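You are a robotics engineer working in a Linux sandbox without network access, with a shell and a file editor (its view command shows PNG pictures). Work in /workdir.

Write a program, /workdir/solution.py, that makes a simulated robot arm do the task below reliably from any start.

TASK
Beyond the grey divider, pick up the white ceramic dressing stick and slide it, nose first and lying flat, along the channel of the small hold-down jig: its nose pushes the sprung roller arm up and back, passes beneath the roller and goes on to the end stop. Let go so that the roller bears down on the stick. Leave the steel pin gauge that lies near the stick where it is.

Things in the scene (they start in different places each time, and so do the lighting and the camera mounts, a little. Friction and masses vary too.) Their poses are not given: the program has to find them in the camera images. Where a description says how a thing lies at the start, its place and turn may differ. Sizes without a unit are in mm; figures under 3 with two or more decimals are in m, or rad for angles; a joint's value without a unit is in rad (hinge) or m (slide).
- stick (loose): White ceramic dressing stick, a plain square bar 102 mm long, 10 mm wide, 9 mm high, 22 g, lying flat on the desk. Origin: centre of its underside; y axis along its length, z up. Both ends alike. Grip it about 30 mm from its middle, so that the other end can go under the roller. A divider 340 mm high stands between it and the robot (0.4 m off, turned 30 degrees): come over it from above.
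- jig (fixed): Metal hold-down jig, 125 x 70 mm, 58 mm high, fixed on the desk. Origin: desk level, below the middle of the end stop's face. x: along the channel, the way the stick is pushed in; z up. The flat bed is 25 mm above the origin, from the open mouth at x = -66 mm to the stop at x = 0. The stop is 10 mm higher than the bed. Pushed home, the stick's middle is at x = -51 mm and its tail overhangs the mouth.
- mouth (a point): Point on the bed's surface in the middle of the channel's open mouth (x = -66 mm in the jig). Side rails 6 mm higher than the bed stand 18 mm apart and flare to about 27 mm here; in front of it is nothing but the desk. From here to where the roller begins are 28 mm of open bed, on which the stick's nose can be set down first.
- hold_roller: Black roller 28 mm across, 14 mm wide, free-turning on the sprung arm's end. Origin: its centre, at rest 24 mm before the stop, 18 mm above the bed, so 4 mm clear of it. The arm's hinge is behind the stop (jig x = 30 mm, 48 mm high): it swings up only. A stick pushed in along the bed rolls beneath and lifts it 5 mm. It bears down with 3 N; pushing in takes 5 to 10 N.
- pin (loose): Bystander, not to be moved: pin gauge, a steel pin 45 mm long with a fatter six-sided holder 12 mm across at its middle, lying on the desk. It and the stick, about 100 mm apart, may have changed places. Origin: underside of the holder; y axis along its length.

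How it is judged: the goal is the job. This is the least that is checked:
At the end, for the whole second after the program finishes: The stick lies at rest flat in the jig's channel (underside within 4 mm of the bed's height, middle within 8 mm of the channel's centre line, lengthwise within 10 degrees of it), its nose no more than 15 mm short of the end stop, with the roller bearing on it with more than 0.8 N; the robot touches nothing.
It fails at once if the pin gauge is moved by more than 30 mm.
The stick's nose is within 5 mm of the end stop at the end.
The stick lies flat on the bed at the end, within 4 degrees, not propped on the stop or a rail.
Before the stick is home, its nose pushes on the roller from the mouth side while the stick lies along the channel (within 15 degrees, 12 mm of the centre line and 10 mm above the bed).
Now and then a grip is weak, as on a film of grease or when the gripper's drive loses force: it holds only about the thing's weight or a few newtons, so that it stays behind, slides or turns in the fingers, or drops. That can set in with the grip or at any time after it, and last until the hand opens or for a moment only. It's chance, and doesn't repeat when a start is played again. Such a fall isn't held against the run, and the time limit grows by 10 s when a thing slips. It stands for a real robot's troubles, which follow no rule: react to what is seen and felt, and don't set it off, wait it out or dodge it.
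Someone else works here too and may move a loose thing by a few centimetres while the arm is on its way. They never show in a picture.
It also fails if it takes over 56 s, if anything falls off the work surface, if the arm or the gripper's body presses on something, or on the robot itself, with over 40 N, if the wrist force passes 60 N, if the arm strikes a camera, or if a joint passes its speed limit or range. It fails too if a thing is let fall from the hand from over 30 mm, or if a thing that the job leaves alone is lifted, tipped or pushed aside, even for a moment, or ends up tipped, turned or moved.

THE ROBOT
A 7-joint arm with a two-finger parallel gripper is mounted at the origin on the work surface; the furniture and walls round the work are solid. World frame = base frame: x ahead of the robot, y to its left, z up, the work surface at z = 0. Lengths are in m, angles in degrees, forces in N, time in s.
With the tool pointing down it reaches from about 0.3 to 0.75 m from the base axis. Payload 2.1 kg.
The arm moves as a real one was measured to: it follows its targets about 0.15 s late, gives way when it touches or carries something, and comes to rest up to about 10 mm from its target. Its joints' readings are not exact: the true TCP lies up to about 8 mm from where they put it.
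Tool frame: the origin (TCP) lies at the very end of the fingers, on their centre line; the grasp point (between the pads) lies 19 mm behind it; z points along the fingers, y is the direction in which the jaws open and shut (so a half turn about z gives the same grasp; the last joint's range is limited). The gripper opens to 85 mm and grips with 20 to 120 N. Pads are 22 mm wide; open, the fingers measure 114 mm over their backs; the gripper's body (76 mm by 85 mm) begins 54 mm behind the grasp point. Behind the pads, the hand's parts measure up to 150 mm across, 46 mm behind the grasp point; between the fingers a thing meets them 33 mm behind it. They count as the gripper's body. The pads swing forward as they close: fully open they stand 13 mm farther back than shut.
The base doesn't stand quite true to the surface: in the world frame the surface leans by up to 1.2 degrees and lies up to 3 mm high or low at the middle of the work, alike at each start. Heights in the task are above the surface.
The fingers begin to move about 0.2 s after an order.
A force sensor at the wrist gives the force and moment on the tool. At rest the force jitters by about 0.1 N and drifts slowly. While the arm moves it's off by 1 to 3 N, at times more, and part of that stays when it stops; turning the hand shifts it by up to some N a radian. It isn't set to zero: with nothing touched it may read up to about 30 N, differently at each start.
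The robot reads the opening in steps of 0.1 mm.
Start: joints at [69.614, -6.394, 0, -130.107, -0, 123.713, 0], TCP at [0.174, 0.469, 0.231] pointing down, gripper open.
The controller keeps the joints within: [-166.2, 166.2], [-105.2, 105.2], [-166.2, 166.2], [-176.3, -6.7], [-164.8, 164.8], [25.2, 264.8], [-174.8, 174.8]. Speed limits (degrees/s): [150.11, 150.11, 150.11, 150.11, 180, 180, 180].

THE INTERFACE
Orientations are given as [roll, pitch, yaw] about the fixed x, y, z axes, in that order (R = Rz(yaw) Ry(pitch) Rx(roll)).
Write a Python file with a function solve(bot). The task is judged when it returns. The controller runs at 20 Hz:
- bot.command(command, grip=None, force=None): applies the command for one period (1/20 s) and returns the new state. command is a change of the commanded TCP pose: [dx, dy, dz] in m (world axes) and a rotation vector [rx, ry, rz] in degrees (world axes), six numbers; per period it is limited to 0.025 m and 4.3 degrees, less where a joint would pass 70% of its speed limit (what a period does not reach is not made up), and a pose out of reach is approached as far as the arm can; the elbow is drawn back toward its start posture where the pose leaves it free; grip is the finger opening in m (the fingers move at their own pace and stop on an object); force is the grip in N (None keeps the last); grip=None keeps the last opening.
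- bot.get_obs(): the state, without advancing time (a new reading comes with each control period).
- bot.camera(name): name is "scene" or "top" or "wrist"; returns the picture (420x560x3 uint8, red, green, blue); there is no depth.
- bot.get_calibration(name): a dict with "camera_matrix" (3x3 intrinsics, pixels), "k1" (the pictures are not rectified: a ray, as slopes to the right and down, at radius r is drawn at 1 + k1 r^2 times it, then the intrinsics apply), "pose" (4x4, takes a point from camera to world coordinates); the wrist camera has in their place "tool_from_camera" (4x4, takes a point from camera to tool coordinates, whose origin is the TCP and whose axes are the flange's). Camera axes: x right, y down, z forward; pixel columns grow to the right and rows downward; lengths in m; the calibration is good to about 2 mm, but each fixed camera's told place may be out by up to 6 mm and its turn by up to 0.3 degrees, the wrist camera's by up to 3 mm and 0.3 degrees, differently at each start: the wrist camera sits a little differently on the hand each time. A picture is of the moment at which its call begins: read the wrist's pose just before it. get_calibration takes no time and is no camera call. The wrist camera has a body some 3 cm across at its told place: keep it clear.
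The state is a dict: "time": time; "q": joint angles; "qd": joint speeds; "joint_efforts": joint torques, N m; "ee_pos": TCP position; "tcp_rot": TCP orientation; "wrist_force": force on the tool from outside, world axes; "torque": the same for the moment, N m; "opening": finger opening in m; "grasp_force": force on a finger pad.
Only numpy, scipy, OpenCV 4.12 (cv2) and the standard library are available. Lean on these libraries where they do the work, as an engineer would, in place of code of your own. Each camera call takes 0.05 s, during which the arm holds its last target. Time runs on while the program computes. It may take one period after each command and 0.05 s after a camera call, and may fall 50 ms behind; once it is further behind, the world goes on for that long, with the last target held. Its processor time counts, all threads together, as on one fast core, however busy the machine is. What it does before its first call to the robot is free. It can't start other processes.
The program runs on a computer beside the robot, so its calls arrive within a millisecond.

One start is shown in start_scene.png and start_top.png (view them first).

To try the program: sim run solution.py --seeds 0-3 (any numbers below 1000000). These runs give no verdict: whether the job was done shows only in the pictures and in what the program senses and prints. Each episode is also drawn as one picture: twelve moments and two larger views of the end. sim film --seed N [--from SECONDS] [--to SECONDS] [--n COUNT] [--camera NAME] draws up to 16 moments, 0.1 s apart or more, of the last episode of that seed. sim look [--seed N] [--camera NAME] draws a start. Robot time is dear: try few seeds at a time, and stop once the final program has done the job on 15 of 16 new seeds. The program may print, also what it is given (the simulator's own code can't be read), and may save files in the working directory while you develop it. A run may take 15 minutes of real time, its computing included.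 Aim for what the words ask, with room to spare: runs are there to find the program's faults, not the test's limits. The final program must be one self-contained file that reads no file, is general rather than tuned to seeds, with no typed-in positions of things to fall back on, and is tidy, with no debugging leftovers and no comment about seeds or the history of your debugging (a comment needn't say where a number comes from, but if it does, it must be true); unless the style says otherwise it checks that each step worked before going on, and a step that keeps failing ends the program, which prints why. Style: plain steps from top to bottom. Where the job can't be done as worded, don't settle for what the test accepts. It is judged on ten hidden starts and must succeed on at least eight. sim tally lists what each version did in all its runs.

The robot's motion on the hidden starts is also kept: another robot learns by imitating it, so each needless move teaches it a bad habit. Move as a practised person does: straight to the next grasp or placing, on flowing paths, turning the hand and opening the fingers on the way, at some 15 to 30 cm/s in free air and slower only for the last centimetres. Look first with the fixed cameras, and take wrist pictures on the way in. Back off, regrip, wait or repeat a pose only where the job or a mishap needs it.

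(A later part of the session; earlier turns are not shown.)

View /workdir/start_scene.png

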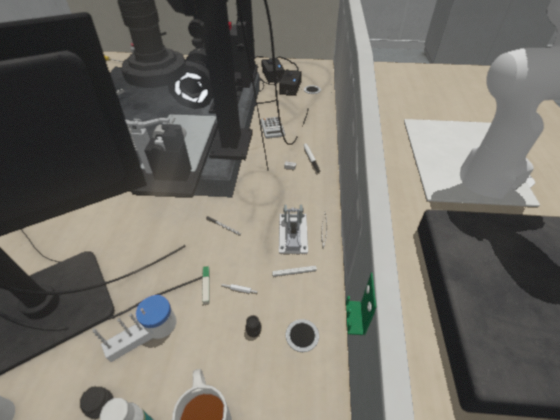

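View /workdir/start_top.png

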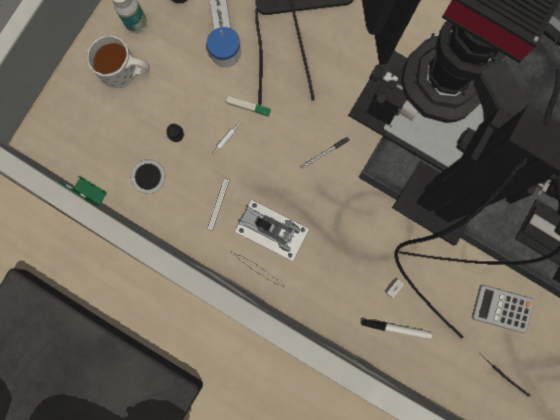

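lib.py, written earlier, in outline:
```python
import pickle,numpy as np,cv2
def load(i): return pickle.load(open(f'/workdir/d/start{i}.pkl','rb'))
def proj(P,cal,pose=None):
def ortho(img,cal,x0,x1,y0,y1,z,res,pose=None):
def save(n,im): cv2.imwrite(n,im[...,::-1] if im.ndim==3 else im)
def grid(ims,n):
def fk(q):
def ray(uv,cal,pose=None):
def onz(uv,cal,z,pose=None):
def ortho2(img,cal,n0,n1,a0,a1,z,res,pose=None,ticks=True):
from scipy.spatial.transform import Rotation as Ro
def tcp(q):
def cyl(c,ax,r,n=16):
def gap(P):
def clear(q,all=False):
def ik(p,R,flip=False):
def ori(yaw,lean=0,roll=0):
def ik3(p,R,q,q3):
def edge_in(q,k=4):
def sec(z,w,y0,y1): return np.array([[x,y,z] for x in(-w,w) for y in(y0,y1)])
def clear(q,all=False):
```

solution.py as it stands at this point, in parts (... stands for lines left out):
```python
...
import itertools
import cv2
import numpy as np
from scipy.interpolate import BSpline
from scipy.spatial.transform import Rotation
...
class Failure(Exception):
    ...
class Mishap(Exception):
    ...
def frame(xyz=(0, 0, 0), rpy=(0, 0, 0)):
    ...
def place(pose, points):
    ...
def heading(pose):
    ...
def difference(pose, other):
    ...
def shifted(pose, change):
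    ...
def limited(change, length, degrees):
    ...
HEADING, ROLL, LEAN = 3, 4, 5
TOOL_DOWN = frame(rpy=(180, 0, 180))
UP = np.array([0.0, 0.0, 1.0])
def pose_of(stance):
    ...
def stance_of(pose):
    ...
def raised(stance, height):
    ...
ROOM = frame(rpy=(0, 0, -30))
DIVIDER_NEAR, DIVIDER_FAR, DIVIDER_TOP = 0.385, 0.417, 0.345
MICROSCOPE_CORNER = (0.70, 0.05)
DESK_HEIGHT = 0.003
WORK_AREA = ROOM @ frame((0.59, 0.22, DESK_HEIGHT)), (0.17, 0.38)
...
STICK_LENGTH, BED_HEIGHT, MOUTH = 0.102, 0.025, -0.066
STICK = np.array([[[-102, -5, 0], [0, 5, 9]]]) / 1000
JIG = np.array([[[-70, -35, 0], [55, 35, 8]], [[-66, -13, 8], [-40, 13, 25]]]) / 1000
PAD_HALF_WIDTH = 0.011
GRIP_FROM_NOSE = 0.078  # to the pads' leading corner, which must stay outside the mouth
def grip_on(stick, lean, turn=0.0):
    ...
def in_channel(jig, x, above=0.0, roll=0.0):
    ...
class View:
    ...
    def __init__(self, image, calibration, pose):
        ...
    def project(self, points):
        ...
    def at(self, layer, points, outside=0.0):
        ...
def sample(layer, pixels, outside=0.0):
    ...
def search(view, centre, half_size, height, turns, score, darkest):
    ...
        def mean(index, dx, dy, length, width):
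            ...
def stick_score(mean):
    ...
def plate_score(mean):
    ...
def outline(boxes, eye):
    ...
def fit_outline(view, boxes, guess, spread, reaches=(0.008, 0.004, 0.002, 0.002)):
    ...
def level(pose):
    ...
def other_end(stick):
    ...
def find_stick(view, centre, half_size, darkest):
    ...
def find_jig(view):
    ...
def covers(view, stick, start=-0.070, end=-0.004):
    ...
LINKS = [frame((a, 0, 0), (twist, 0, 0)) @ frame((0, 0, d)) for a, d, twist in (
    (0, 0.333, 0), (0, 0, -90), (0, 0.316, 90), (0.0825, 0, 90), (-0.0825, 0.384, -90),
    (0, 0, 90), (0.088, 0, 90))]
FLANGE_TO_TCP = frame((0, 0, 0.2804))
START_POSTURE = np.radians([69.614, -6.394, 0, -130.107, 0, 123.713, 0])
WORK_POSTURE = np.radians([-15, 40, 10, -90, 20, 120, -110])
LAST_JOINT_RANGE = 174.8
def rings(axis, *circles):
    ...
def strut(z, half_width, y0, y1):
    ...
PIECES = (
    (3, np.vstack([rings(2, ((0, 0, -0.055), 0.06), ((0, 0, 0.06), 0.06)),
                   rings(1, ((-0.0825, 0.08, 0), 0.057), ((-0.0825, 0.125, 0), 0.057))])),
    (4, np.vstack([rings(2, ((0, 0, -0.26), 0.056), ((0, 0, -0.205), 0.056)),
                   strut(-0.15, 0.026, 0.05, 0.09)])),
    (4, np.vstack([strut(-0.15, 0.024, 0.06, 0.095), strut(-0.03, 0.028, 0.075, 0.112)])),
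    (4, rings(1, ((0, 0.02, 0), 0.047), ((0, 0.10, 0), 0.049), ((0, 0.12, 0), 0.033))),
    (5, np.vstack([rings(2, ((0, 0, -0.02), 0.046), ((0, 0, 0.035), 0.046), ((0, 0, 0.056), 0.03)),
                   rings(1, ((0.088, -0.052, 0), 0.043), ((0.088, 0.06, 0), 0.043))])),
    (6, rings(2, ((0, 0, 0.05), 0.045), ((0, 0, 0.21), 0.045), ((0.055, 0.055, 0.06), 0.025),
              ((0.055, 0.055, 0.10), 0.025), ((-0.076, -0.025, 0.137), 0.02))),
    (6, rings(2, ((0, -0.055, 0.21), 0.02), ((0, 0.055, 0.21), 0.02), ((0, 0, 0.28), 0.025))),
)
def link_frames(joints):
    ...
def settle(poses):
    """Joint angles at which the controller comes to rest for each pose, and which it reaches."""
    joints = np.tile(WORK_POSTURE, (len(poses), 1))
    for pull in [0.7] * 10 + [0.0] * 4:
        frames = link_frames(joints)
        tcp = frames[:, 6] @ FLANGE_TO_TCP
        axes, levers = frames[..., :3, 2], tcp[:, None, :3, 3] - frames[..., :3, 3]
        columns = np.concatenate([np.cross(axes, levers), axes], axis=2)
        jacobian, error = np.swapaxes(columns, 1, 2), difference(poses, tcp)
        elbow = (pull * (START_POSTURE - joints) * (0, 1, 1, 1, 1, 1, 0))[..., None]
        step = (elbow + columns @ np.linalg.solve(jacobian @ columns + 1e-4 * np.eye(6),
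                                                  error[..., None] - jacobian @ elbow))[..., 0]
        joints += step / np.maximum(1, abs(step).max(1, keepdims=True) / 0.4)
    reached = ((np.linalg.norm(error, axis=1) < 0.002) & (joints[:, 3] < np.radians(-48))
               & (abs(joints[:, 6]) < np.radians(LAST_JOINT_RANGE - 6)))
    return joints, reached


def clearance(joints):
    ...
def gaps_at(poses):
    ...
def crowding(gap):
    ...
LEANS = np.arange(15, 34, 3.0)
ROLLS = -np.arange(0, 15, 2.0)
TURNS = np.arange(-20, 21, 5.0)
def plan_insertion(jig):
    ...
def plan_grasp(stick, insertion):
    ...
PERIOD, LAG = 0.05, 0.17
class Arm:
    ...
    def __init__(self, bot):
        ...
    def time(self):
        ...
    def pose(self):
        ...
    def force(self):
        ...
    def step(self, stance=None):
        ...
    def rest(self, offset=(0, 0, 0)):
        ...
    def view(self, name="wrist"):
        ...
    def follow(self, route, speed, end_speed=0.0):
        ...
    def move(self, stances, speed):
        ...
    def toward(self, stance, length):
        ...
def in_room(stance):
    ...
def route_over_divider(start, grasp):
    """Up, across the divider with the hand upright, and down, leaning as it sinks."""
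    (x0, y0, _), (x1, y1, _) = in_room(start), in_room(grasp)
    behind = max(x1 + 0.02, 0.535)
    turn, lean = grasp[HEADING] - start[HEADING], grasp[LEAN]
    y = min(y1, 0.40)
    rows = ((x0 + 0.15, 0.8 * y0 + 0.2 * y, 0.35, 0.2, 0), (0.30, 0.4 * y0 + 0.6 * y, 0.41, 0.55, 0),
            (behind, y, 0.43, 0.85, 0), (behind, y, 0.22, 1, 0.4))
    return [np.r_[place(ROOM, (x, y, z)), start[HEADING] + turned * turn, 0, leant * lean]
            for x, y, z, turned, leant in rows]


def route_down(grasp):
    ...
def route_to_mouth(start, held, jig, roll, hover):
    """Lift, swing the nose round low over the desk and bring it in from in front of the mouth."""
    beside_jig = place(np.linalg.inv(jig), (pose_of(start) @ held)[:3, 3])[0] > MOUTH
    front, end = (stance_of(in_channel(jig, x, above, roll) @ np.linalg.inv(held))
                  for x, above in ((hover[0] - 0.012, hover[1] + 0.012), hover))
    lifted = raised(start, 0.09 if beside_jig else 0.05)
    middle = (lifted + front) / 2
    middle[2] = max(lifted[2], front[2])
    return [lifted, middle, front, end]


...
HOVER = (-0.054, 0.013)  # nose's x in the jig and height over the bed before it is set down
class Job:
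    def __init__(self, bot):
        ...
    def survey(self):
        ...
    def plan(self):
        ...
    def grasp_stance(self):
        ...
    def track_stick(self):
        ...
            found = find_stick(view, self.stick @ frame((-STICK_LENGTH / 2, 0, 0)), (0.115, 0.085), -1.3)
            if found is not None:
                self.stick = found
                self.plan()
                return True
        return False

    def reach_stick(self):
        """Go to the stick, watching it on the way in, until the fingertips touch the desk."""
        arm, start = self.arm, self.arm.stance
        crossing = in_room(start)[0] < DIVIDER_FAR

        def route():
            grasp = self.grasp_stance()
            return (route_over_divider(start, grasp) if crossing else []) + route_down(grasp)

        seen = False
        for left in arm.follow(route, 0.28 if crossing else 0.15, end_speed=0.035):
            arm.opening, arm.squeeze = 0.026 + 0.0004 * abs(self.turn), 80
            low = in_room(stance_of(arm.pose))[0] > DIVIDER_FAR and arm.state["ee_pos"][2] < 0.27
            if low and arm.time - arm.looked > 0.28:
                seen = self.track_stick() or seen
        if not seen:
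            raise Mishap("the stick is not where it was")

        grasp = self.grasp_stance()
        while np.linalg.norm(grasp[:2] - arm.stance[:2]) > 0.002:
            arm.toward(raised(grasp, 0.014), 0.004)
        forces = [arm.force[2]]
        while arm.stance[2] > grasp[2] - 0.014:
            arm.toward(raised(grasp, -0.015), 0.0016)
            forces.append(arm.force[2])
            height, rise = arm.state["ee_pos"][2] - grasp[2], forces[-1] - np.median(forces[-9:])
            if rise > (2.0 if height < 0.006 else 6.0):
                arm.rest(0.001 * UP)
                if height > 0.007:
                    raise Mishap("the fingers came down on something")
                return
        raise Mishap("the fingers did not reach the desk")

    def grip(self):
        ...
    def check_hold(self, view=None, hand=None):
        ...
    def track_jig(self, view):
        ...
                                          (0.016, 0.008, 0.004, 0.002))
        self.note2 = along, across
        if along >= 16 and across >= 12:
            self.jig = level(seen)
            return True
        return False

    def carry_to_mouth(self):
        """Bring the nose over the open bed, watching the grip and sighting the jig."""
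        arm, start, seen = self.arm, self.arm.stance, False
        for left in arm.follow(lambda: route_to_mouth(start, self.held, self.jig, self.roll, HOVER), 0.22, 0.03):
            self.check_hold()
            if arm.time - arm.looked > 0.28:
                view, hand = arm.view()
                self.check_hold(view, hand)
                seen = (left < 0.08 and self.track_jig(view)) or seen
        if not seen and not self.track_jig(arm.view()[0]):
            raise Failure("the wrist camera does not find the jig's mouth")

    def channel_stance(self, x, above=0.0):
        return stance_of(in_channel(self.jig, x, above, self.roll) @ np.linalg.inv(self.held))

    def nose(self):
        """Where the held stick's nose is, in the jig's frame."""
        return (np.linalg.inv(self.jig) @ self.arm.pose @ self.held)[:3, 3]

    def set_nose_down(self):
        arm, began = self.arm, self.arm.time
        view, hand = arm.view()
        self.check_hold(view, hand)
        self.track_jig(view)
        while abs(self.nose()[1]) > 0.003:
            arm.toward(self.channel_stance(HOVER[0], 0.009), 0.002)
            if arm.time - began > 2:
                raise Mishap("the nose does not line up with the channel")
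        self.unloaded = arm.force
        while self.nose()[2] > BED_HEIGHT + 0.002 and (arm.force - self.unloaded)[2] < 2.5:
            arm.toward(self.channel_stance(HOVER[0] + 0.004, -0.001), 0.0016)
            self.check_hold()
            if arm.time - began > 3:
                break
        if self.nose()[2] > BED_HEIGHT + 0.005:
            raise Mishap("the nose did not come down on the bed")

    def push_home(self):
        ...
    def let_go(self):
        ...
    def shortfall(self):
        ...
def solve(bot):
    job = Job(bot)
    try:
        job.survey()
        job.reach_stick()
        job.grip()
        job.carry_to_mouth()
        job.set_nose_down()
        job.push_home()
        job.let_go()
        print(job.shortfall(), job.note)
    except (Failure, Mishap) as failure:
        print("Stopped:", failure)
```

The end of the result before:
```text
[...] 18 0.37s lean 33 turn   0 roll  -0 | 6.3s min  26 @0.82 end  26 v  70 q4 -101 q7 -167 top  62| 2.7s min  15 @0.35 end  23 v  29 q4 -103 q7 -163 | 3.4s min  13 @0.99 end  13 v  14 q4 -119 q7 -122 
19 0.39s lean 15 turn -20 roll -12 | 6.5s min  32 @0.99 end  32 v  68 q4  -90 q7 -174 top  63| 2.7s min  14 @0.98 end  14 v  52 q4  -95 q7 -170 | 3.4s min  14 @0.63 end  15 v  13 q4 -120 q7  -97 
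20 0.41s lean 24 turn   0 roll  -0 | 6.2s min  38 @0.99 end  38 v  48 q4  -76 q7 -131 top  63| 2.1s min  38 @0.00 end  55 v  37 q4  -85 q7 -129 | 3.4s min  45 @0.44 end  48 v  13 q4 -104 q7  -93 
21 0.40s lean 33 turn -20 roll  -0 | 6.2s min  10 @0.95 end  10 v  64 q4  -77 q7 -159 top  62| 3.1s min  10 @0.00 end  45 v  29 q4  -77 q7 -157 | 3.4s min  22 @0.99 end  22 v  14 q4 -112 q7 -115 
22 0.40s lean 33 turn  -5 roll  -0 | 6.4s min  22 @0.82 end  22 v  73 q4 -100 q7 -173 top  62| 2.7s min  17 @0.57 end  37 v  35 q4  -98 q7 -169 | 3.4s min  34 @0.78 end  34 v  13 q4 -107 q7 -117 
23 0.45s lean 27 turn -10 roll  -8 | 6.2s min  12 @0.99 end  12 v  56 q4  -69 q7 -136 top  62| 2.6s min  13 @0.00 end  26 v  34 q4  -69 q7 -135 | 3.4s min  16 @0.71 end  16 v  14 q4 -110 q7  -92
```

```bash
cd /workdir; python3 - <<'E'
s=open('solution.py').read()
s=s.replace("0.35, 0.2, 0), (0.30, 0.4 * y0 + 0.6 * y, 0.41, 0.55, 0),\n            (behind, y, 0.43,","0.34, 0.2, 0), (0.30, 0.4 * y0 + 0.6 * y, 0.39, 0.55, 0),\n            (behind, y, 0.41,")
s=s.replace("LAST_JOINT_RANGE - 6","LAST_JOINT_RANGE - 10")
s=s.replace("""    middle[2] = max(lifted[2], front[2])
""","""    middle[2] = max(lifted[2], front[2])
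    # Near the microscope, finish turning early so as not to lean toward it.
    middle[HEADING] += np.interp(in_room(front)[0], (0.58, 0.65), (0, 0.4)) * (front - lifted)[HEADING]
""")
open('solution.py','w').write(s)
E
cat > wrap.txt <<'E'

import pickle as _pk, time as _tm, sys as _sy
_solve=solve
class _Bot:
    def __init__(s,b): s.b=b;s.log=[];s.pics=[];s.fits=[];s.ev=[]
    def get_obs(s): return s.b.get_obs()
    def get_calibration(s,n): return s.b.get_calibration(n)
    def camera(s,n):
        o=s.b.get_obs();im=s.b.camera(n);s.pics.append((n,o,im,s.b.get_calibration(n)));return im
    def command(s,c,grip=None,force=None):
        o=s.b.command(c,grip=grip,force=force);a=_J[0].arm;s.log.append((o,a.stance.copy(),a.trim.copy(),a.expected.copy()));return o
_J=[]
def solve(bot):
    global fit_outline
    np.set_printoptions(precision=4,suppress=True,linewidth=200)
    b=_Bot(bot);f0=fit_outline
    def f(view,boxes,guess,*a,**k):
        r=f0(view,boxes,guess,*a,**k);b.fits.append((len(b.pics)-1,boxes,guess,r,view.pose));return r
    fit_outline=f
    i0=Job.__init__
    def i(s,bt): _J.append(s);i0(s,bt)
    Job.__init__=i
    def w(n,m):
        def g(s,*a,**k):
            b.ev.append((n,bot.get_obs()['time']));return m(s,*a,**k)
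        return g
    for n in('survey','plan','reach_stick','grip','carry_to_mouth','set_nose_down','push_home','let_go','lay_down','look_for_stick','draw_out','regrip'):
        if hasattr(Job,n): setattr(Job,n,w(n,getattr(Job,n)))
    if '_hook' in globals(): _hook(b)
    try: _solve(b)
    finally:
        j=_J[0];c=clearance(np.radians([l[0]['q'] for l in b.log]))
        print(' '.join('%s %.1f'%e for e in b.ev),'end %.1f'%bot.get_obs()['time'])
        print('lean',j.lean,'turn',j.turn,'roll',j.roll,'minclear %.0f at %.1f'%(c.min()*1000,b.log[c.argmin()][0]['time']))
        nm='d/run_%d.pkl'%(int(_tm.time()*1000)%10**8);print(nm)
        _pk.dump(dict(log=b.log,pics=b.pics,fits=b.fits,ev=b.ev,jig=j.jig),open(nm,'wb'))
E
cat > dbg.sh <<'E'
cat solution.py wrap.txt $2 > dbg.py; sim run dbg.py --seeds $1
E
cat > show.py <<'E'
import sys,pickle
from solution import *
import lib
np.set_printoptions(precision=1,suppress=True,linewidth=200)
r=pickle.load(open(sys.argv[1],'rb'));log=r['log'];t0=float(sys.argv[2]) if len(sys.argv)>2 else 0;t1=float(sys.argv[3]) if len(sys.argv)>3 else 99
log=[l for l in log if t0<=l[0]['time']<=t1]
t=np.array([l[0]['time'] for l in log]);P=np.array([frame(l[0]['ee_pos'],l[0]['tcp_rot']) for l in log]);J=r['jig']
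E=difference(np.array([l[3] for l in log]),P);F=(np.array([l[0]['wrist_force'] for l in log])-r['log'][0][0]['wrist_force'])@J[:3,:3]
v=np.r_[0,np.linalg.norm(np.diff(P[:,:3,3],axis=0),axis=1)/np.diff(t)]
lib.plot([('speed',t,[v]),('z',t,[P[:,2,3]*1000]),('err mm',t,(E[:,:3]@J[:3,:3]).T*1000),('err deg',t,np.degrees(E[:,3:]@J[:3,:3]).T),('trim',t,(np.array([l[2][:3] for l in log])@J[:3,:3]).T*1000),('F',t,F.T),('open, gf',t,[[l[0]['opening']*1000 for l in log],[l[0]['grasp_force'] for l in log]]),('clear',t,[np.minimum(clearance(np.radians([l[0]['q'] for l in log])),.06)*1000])],'m2.png',H=140)
ims=[]
for k,(n,o,im,cal) in enumerate(r['pics']):
    if not t0<=o['time']<=t1 or (k==0):continue
    im=im.copy();y=15;cv2.putText(im,'%.2f'%o['time'],(5,y),0,.6,(255,255,0),2)
    for kk,boxes,guess,(pose,al,ac),vp in r['fits']:
        if kk!=k:continue
        v=View(im,cal,vp);pts=outline(boxes,place(np.linalg.inv(pose),vp[:3,3]))[0]
        for u in v.project(place(pose,pts)): cv2.circle(im,tuple(np.int32(np.rint(u))),1,(255,0,0) if len(boxes)==1 else (0,90,255),-1)
        print('%.2f'%o['time'],'stick' if len(boxes)==1 else 'jig  ',pose[:3,3]*1000,Rotation.from_matrix(pose[:3,:3]).as_euler('xyz',degrees=True),al,ac,'d',(np.linalg.inv(guess)@pose)[:3,3]*1000)
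    ims.append(im)
if ims:
  g=lib.grid(ims,4 if len(ims)<=16 else 5);f=min(1,1900/g.shape[1]);lib.save('m.png',cv2.resize(g,None,fx=f,fy=f,interpolation=cv2.INTER_AREA))
E
bash dbg.sh 12; python3 show.py $(ls -t d/run_* | head -1)
```

View /workdir/m.png

View /workdir/m2.png

```text
seed 12: ran (13.6 s, 0.2 s of it while the program computed)
  peaks (forces smoothed over 0.04 s; joint_speed as a share of its limit): {'wrist_N': 10.55, 'joint_speed': 0.34}
  printed:
    [-0.0011 -0.0014  0.025 ] (np.int64(40), np.int64(9))
    survey 0.0 plan 0.2 reach_stick 0.2 grip 5.5 carry_to_mouth 6.0 set_nose_down 8.2 push_home 8.9 let_go 10.8 end 12.3
    lean 24.0 turn 0.0 roll -0.0 minclear 36 at 5.5
    d/run_17545461.pkl
seed 12 drawn, picture: /workdir/pics/film_28_12.png
1 run
3.45 stick [683.7 -14.9   2.8] [  0.   -0.  -37.9] 59 4 d [-7.8 -7.1 -0.2]
3.75 stick [687.5 -16.7   1.3] [  0.   -0.  -37.8] 26 4 d [-3.7 -6.3 -1.7]
4.05 stick [699.1 -25.5   8.6] [ -0.    0.  -37.6] 89 9 d [10.9 -6.4  5.6]
4.35 stick [699.7 -25.5   9.1] [ -0.   -0.  -37.5] 99 9 d [0.4 0.4 0.5]
4.65 stick [698.3 -23.2   6.9] [ -0.   -0.  -37.5] 102 18 d [-2.5  0.9 -2.2]
5.95 stick [698.1 -22.8   6.9] [ -0.    0.  -36.8] 72 9 d [-3.   0.5  0. ]
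6.25 stick [637.1  22.1  10.3] [  0.   -0.4 -37.4] 73 9 d [ 0.2 -0.1  0.1]
6.55 stick [646.4  12.7  47.5] [ -0.5  -1.5 -46.7] 73 9 d [ 0.2 -0.1  0.1]
6.85 stick [647.7   7.8  48. ] [ -0.4   0.2 -65.1] 74 9 d [ 0.1 -0.1  0. ]
7.15 stick [662.7   2.4  56.9] [ -0.   -0.2 -84.1] 73 9 d [ 0.1 -0.1  0. ]
7.45 stick [669.2  -8.6  53.1] [  -0.3   -0.  -101.9] 72 9 d [ 0.2 -0.2  0. ]
7.45 jig   [ 613.8 -147.5    3.1] [   0.    -0.  -127.6] 8 16 d [4.8 5.9 0.1]
7.75 stick [688.1 -17.   53.9] [   0.2   -0.2 -116.2] 73 9 d [ 0.2 -0.1  0. ]
7.75 jig   [ 614.3 -145.1   -1.9] [   0.     0.  -127.5] 5 20 d [ 2.6  4.8 -4.9]
8.05 stick [688.2 -28.1  47.9] [  -0.3   -0.4 -124.9] 73 9 d [ 0.2 -0.1  0. ]
8.05 jig   [ 612.9 -147.2    7.3] [  -0.    -0.  -127.8] 18 24 d [5.  5.  4.3]
8.25 stick [689.6 -32.8  45.8] [   0.    -0.5 -127.4] 72 3 d [ 0.1 -0.1  0. ]
8.25 jig   [ 612.8 -147.     7.3] [  -0.    -0.  -127.9] 21 18 d [-0.  -0.2  0. ]
12.25 jig   [ 613.3 -147.7    6.4] [   0.    0. -128.] 67 21 d [ 0.2  0.9 -0.9]
12.25 stick [ 612.9 -146.    31.4] [   0.    -0.  -127.3] 40 9 d [-1.1 -1.4 -0. ]
```

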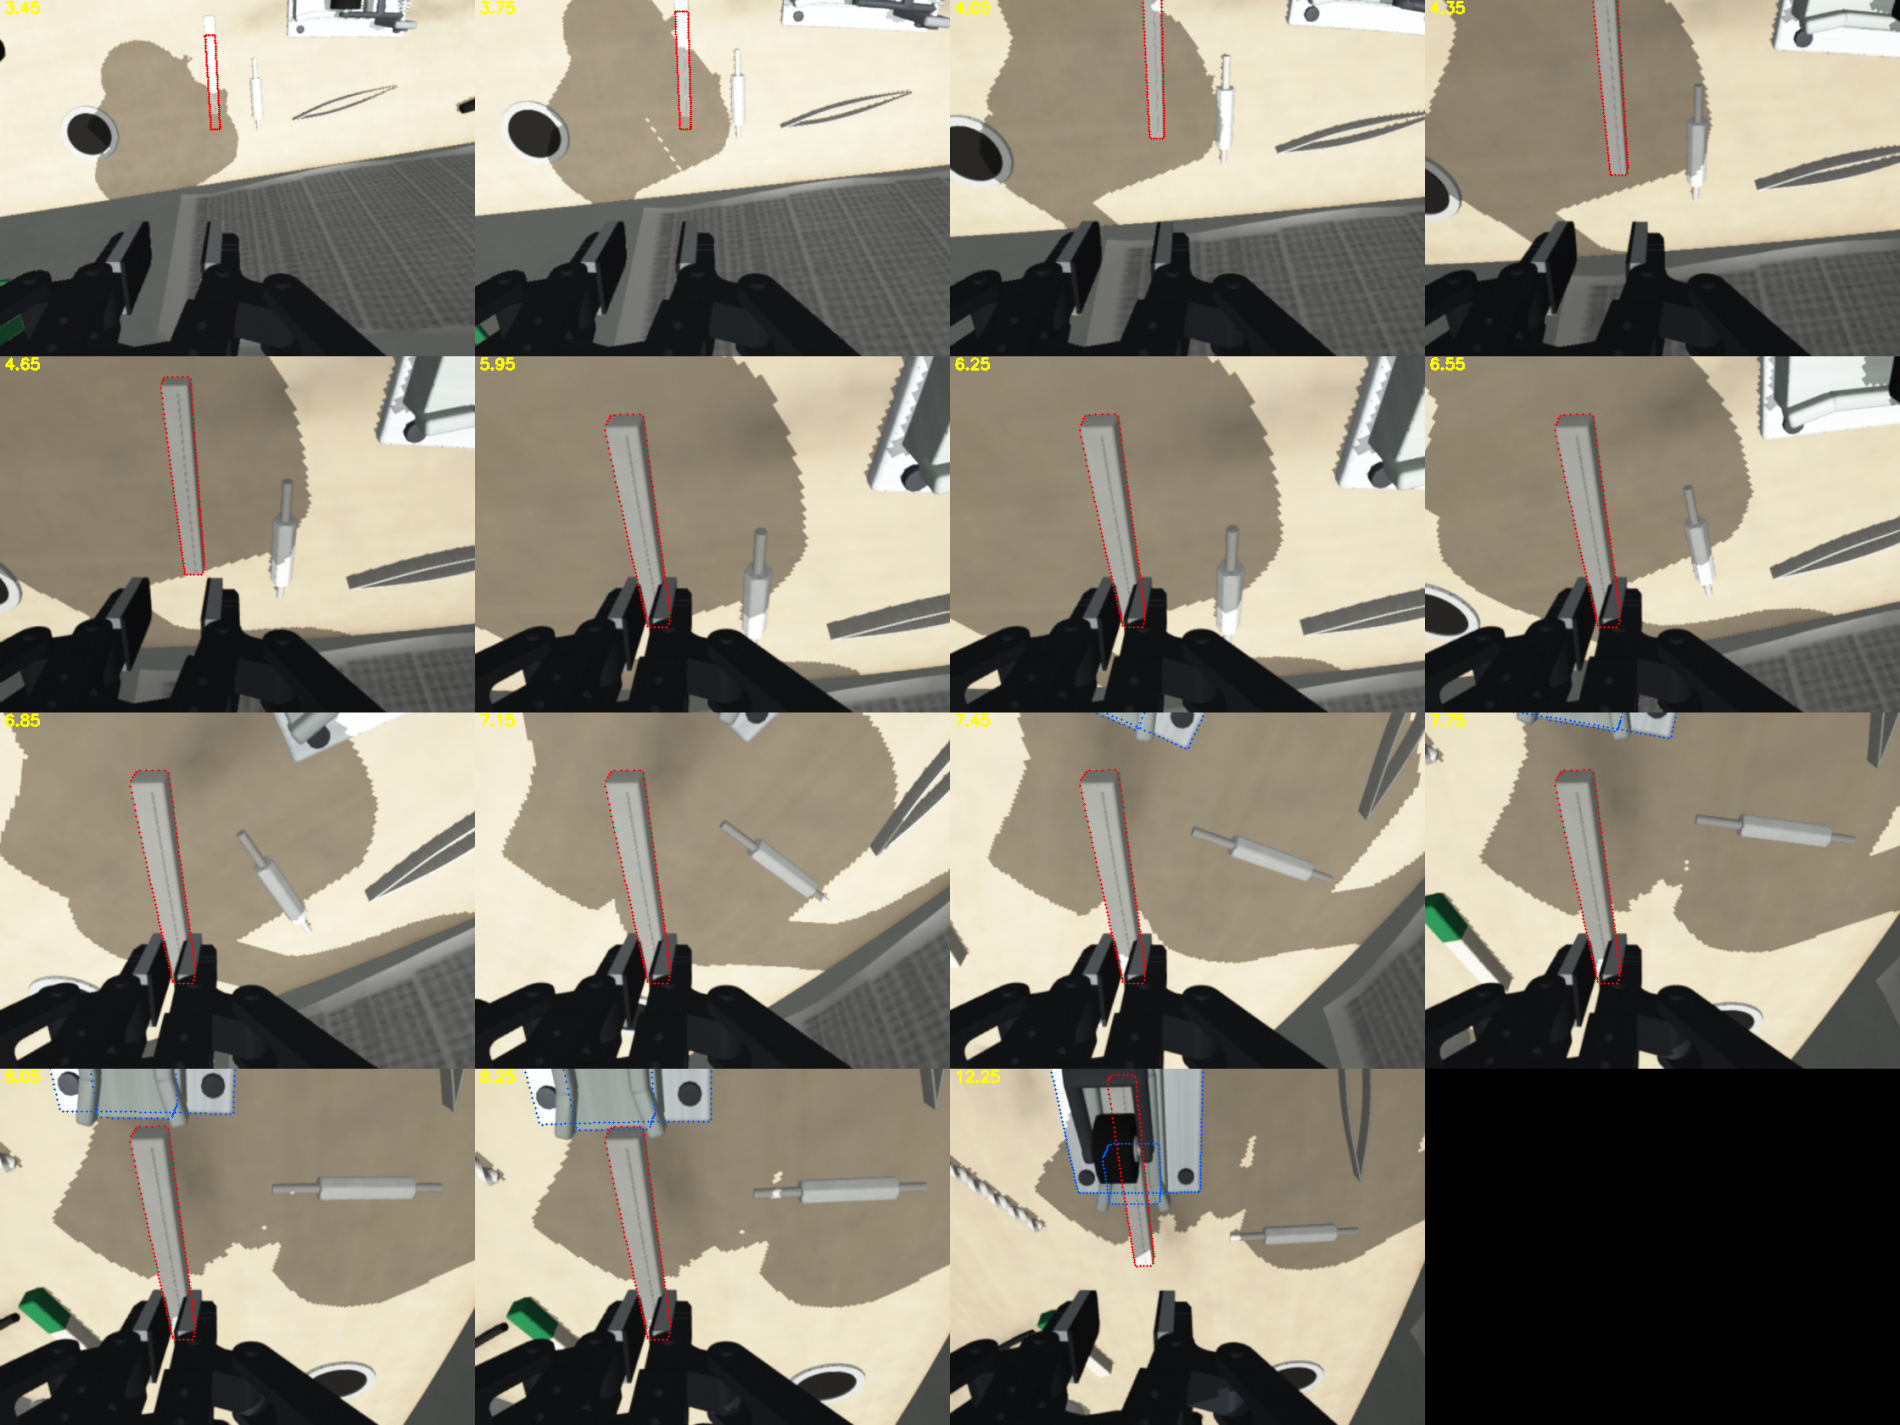

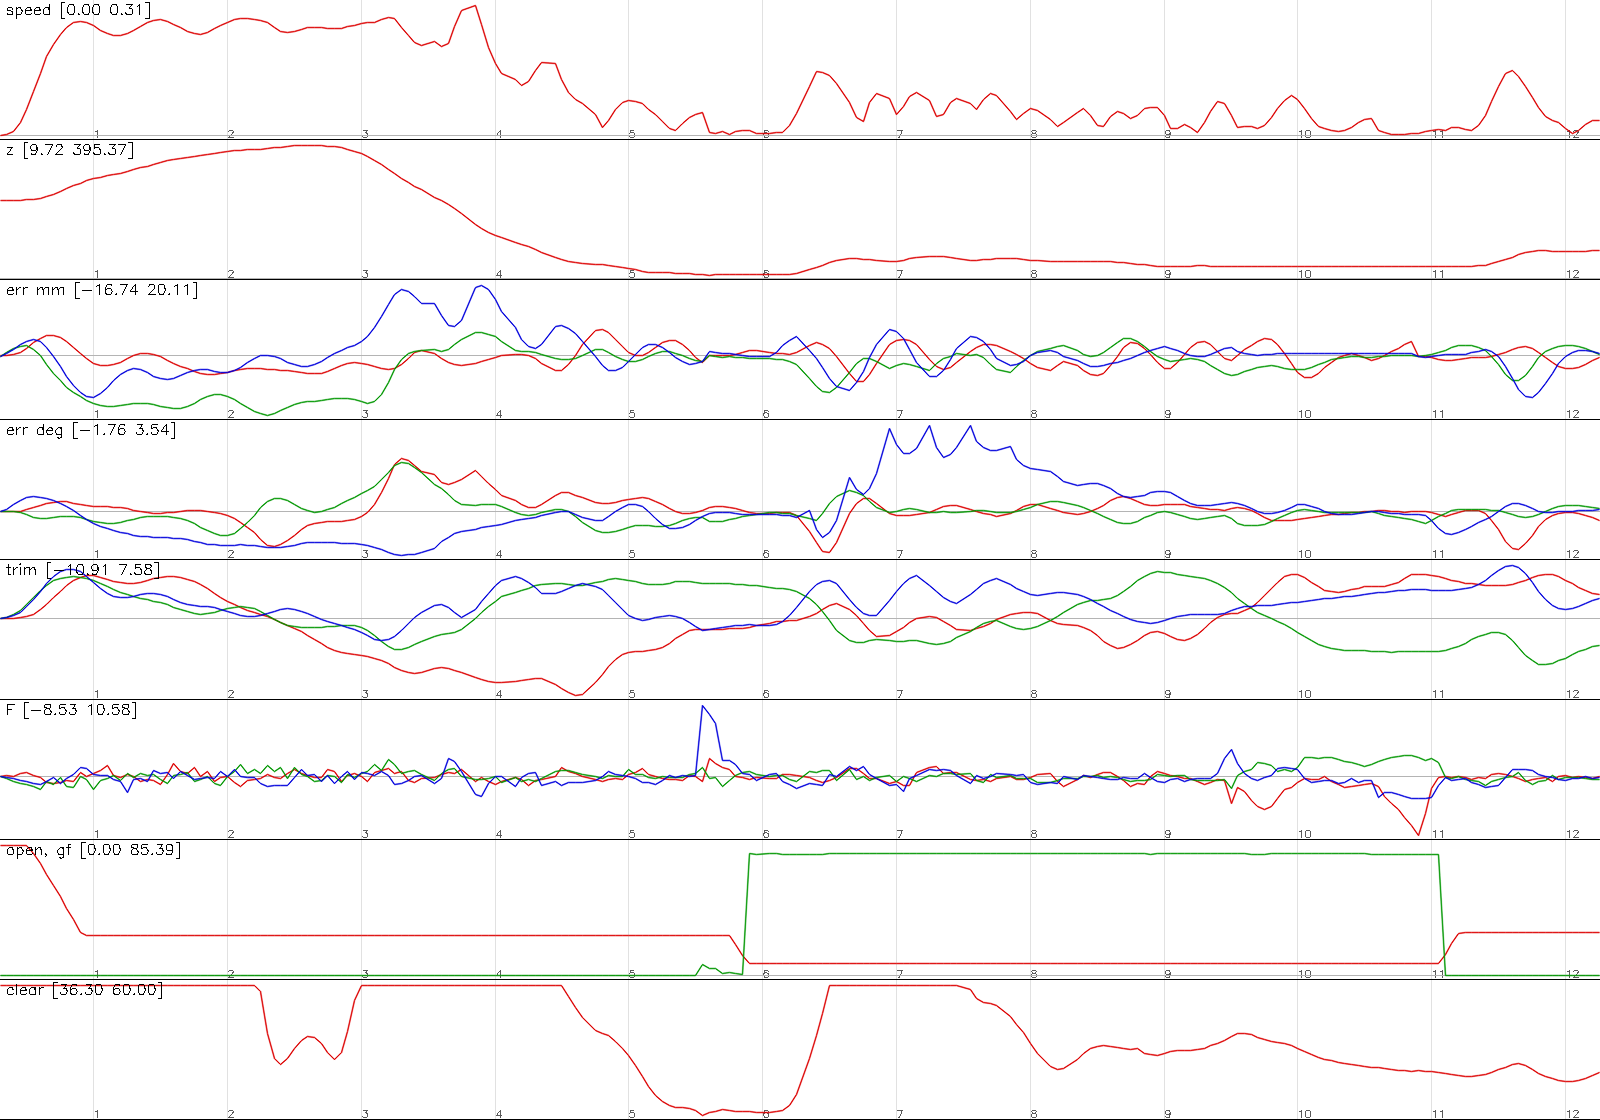

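```bash
cd /workdir; cat > tune.py <<'E'
import numpy as np,lib
def sim(P,I,D,ref,m=8,k=900,c=80,f=4.,delay=.04,lag=.15,mode='delay'):
    x=v=0;tr=0;U=[0];X=[];Ex=[];e0=0;ex=0
    for i,r in enumerate(ref):
        if mode=='lag': ex+=(1-np.exp(-.05/.17))*((ref[i-1] if i else 0)-ex)
        else: ex=np.mean([np.interp(i-.5-l/.05,np.arange(len(ref)),ref) for l in(lag-.05,lag,lag+.05)])
        e=ex-x;tr+=I*.05*e;U.append(r+tr+P*e+D*(e-e0)/.05);e0=e;X.append(x);Ex.append(ex)
        for s in range(50):
            u=U[-1] if s*.001>=delay else U[-2]
            F=k*(u-x)-c*v
            v1=v+F/m*.001; v=np.sign(v1)*max(abs(v1)-f/m*.001,0);x+=v*.001
    return np.array(X),np.array(Ex)
t=np.arange(0,8,.05);ss=lambda a,b:(lambda s:s*s*(3-2*s))(np.clip((t-a)/(b-a),0,1))
ref=.05*ss(.2,.9)-.005*ss(2,2.3)+.003*ss(3.5,3.7)-.05*np.clip((t-5)/1.5,0,1)
S=[]
for P,I,D,mode in((.6,3,0,'lag'),(0,2,0,'d'),(0,3,0,'d'),(0,3,.04,'d'),(.2,3,.05,'d'),(.3,4,.08,'d'),(-.2,3,0,'d')):
    out=[sim(P,I,D,ref,m=m,mode=mode,lag=.125) for m in(5,8,12)]
    S.append((str((P,I,D,mode,[round(np.std(x-e)*1000,2) for x,e in out])),t,[(x-e)*1000 for x,e in out]))
lib.plot(S,'m2.png',H=140)
E
python3 tune.py
```

View /workdir/m2.png

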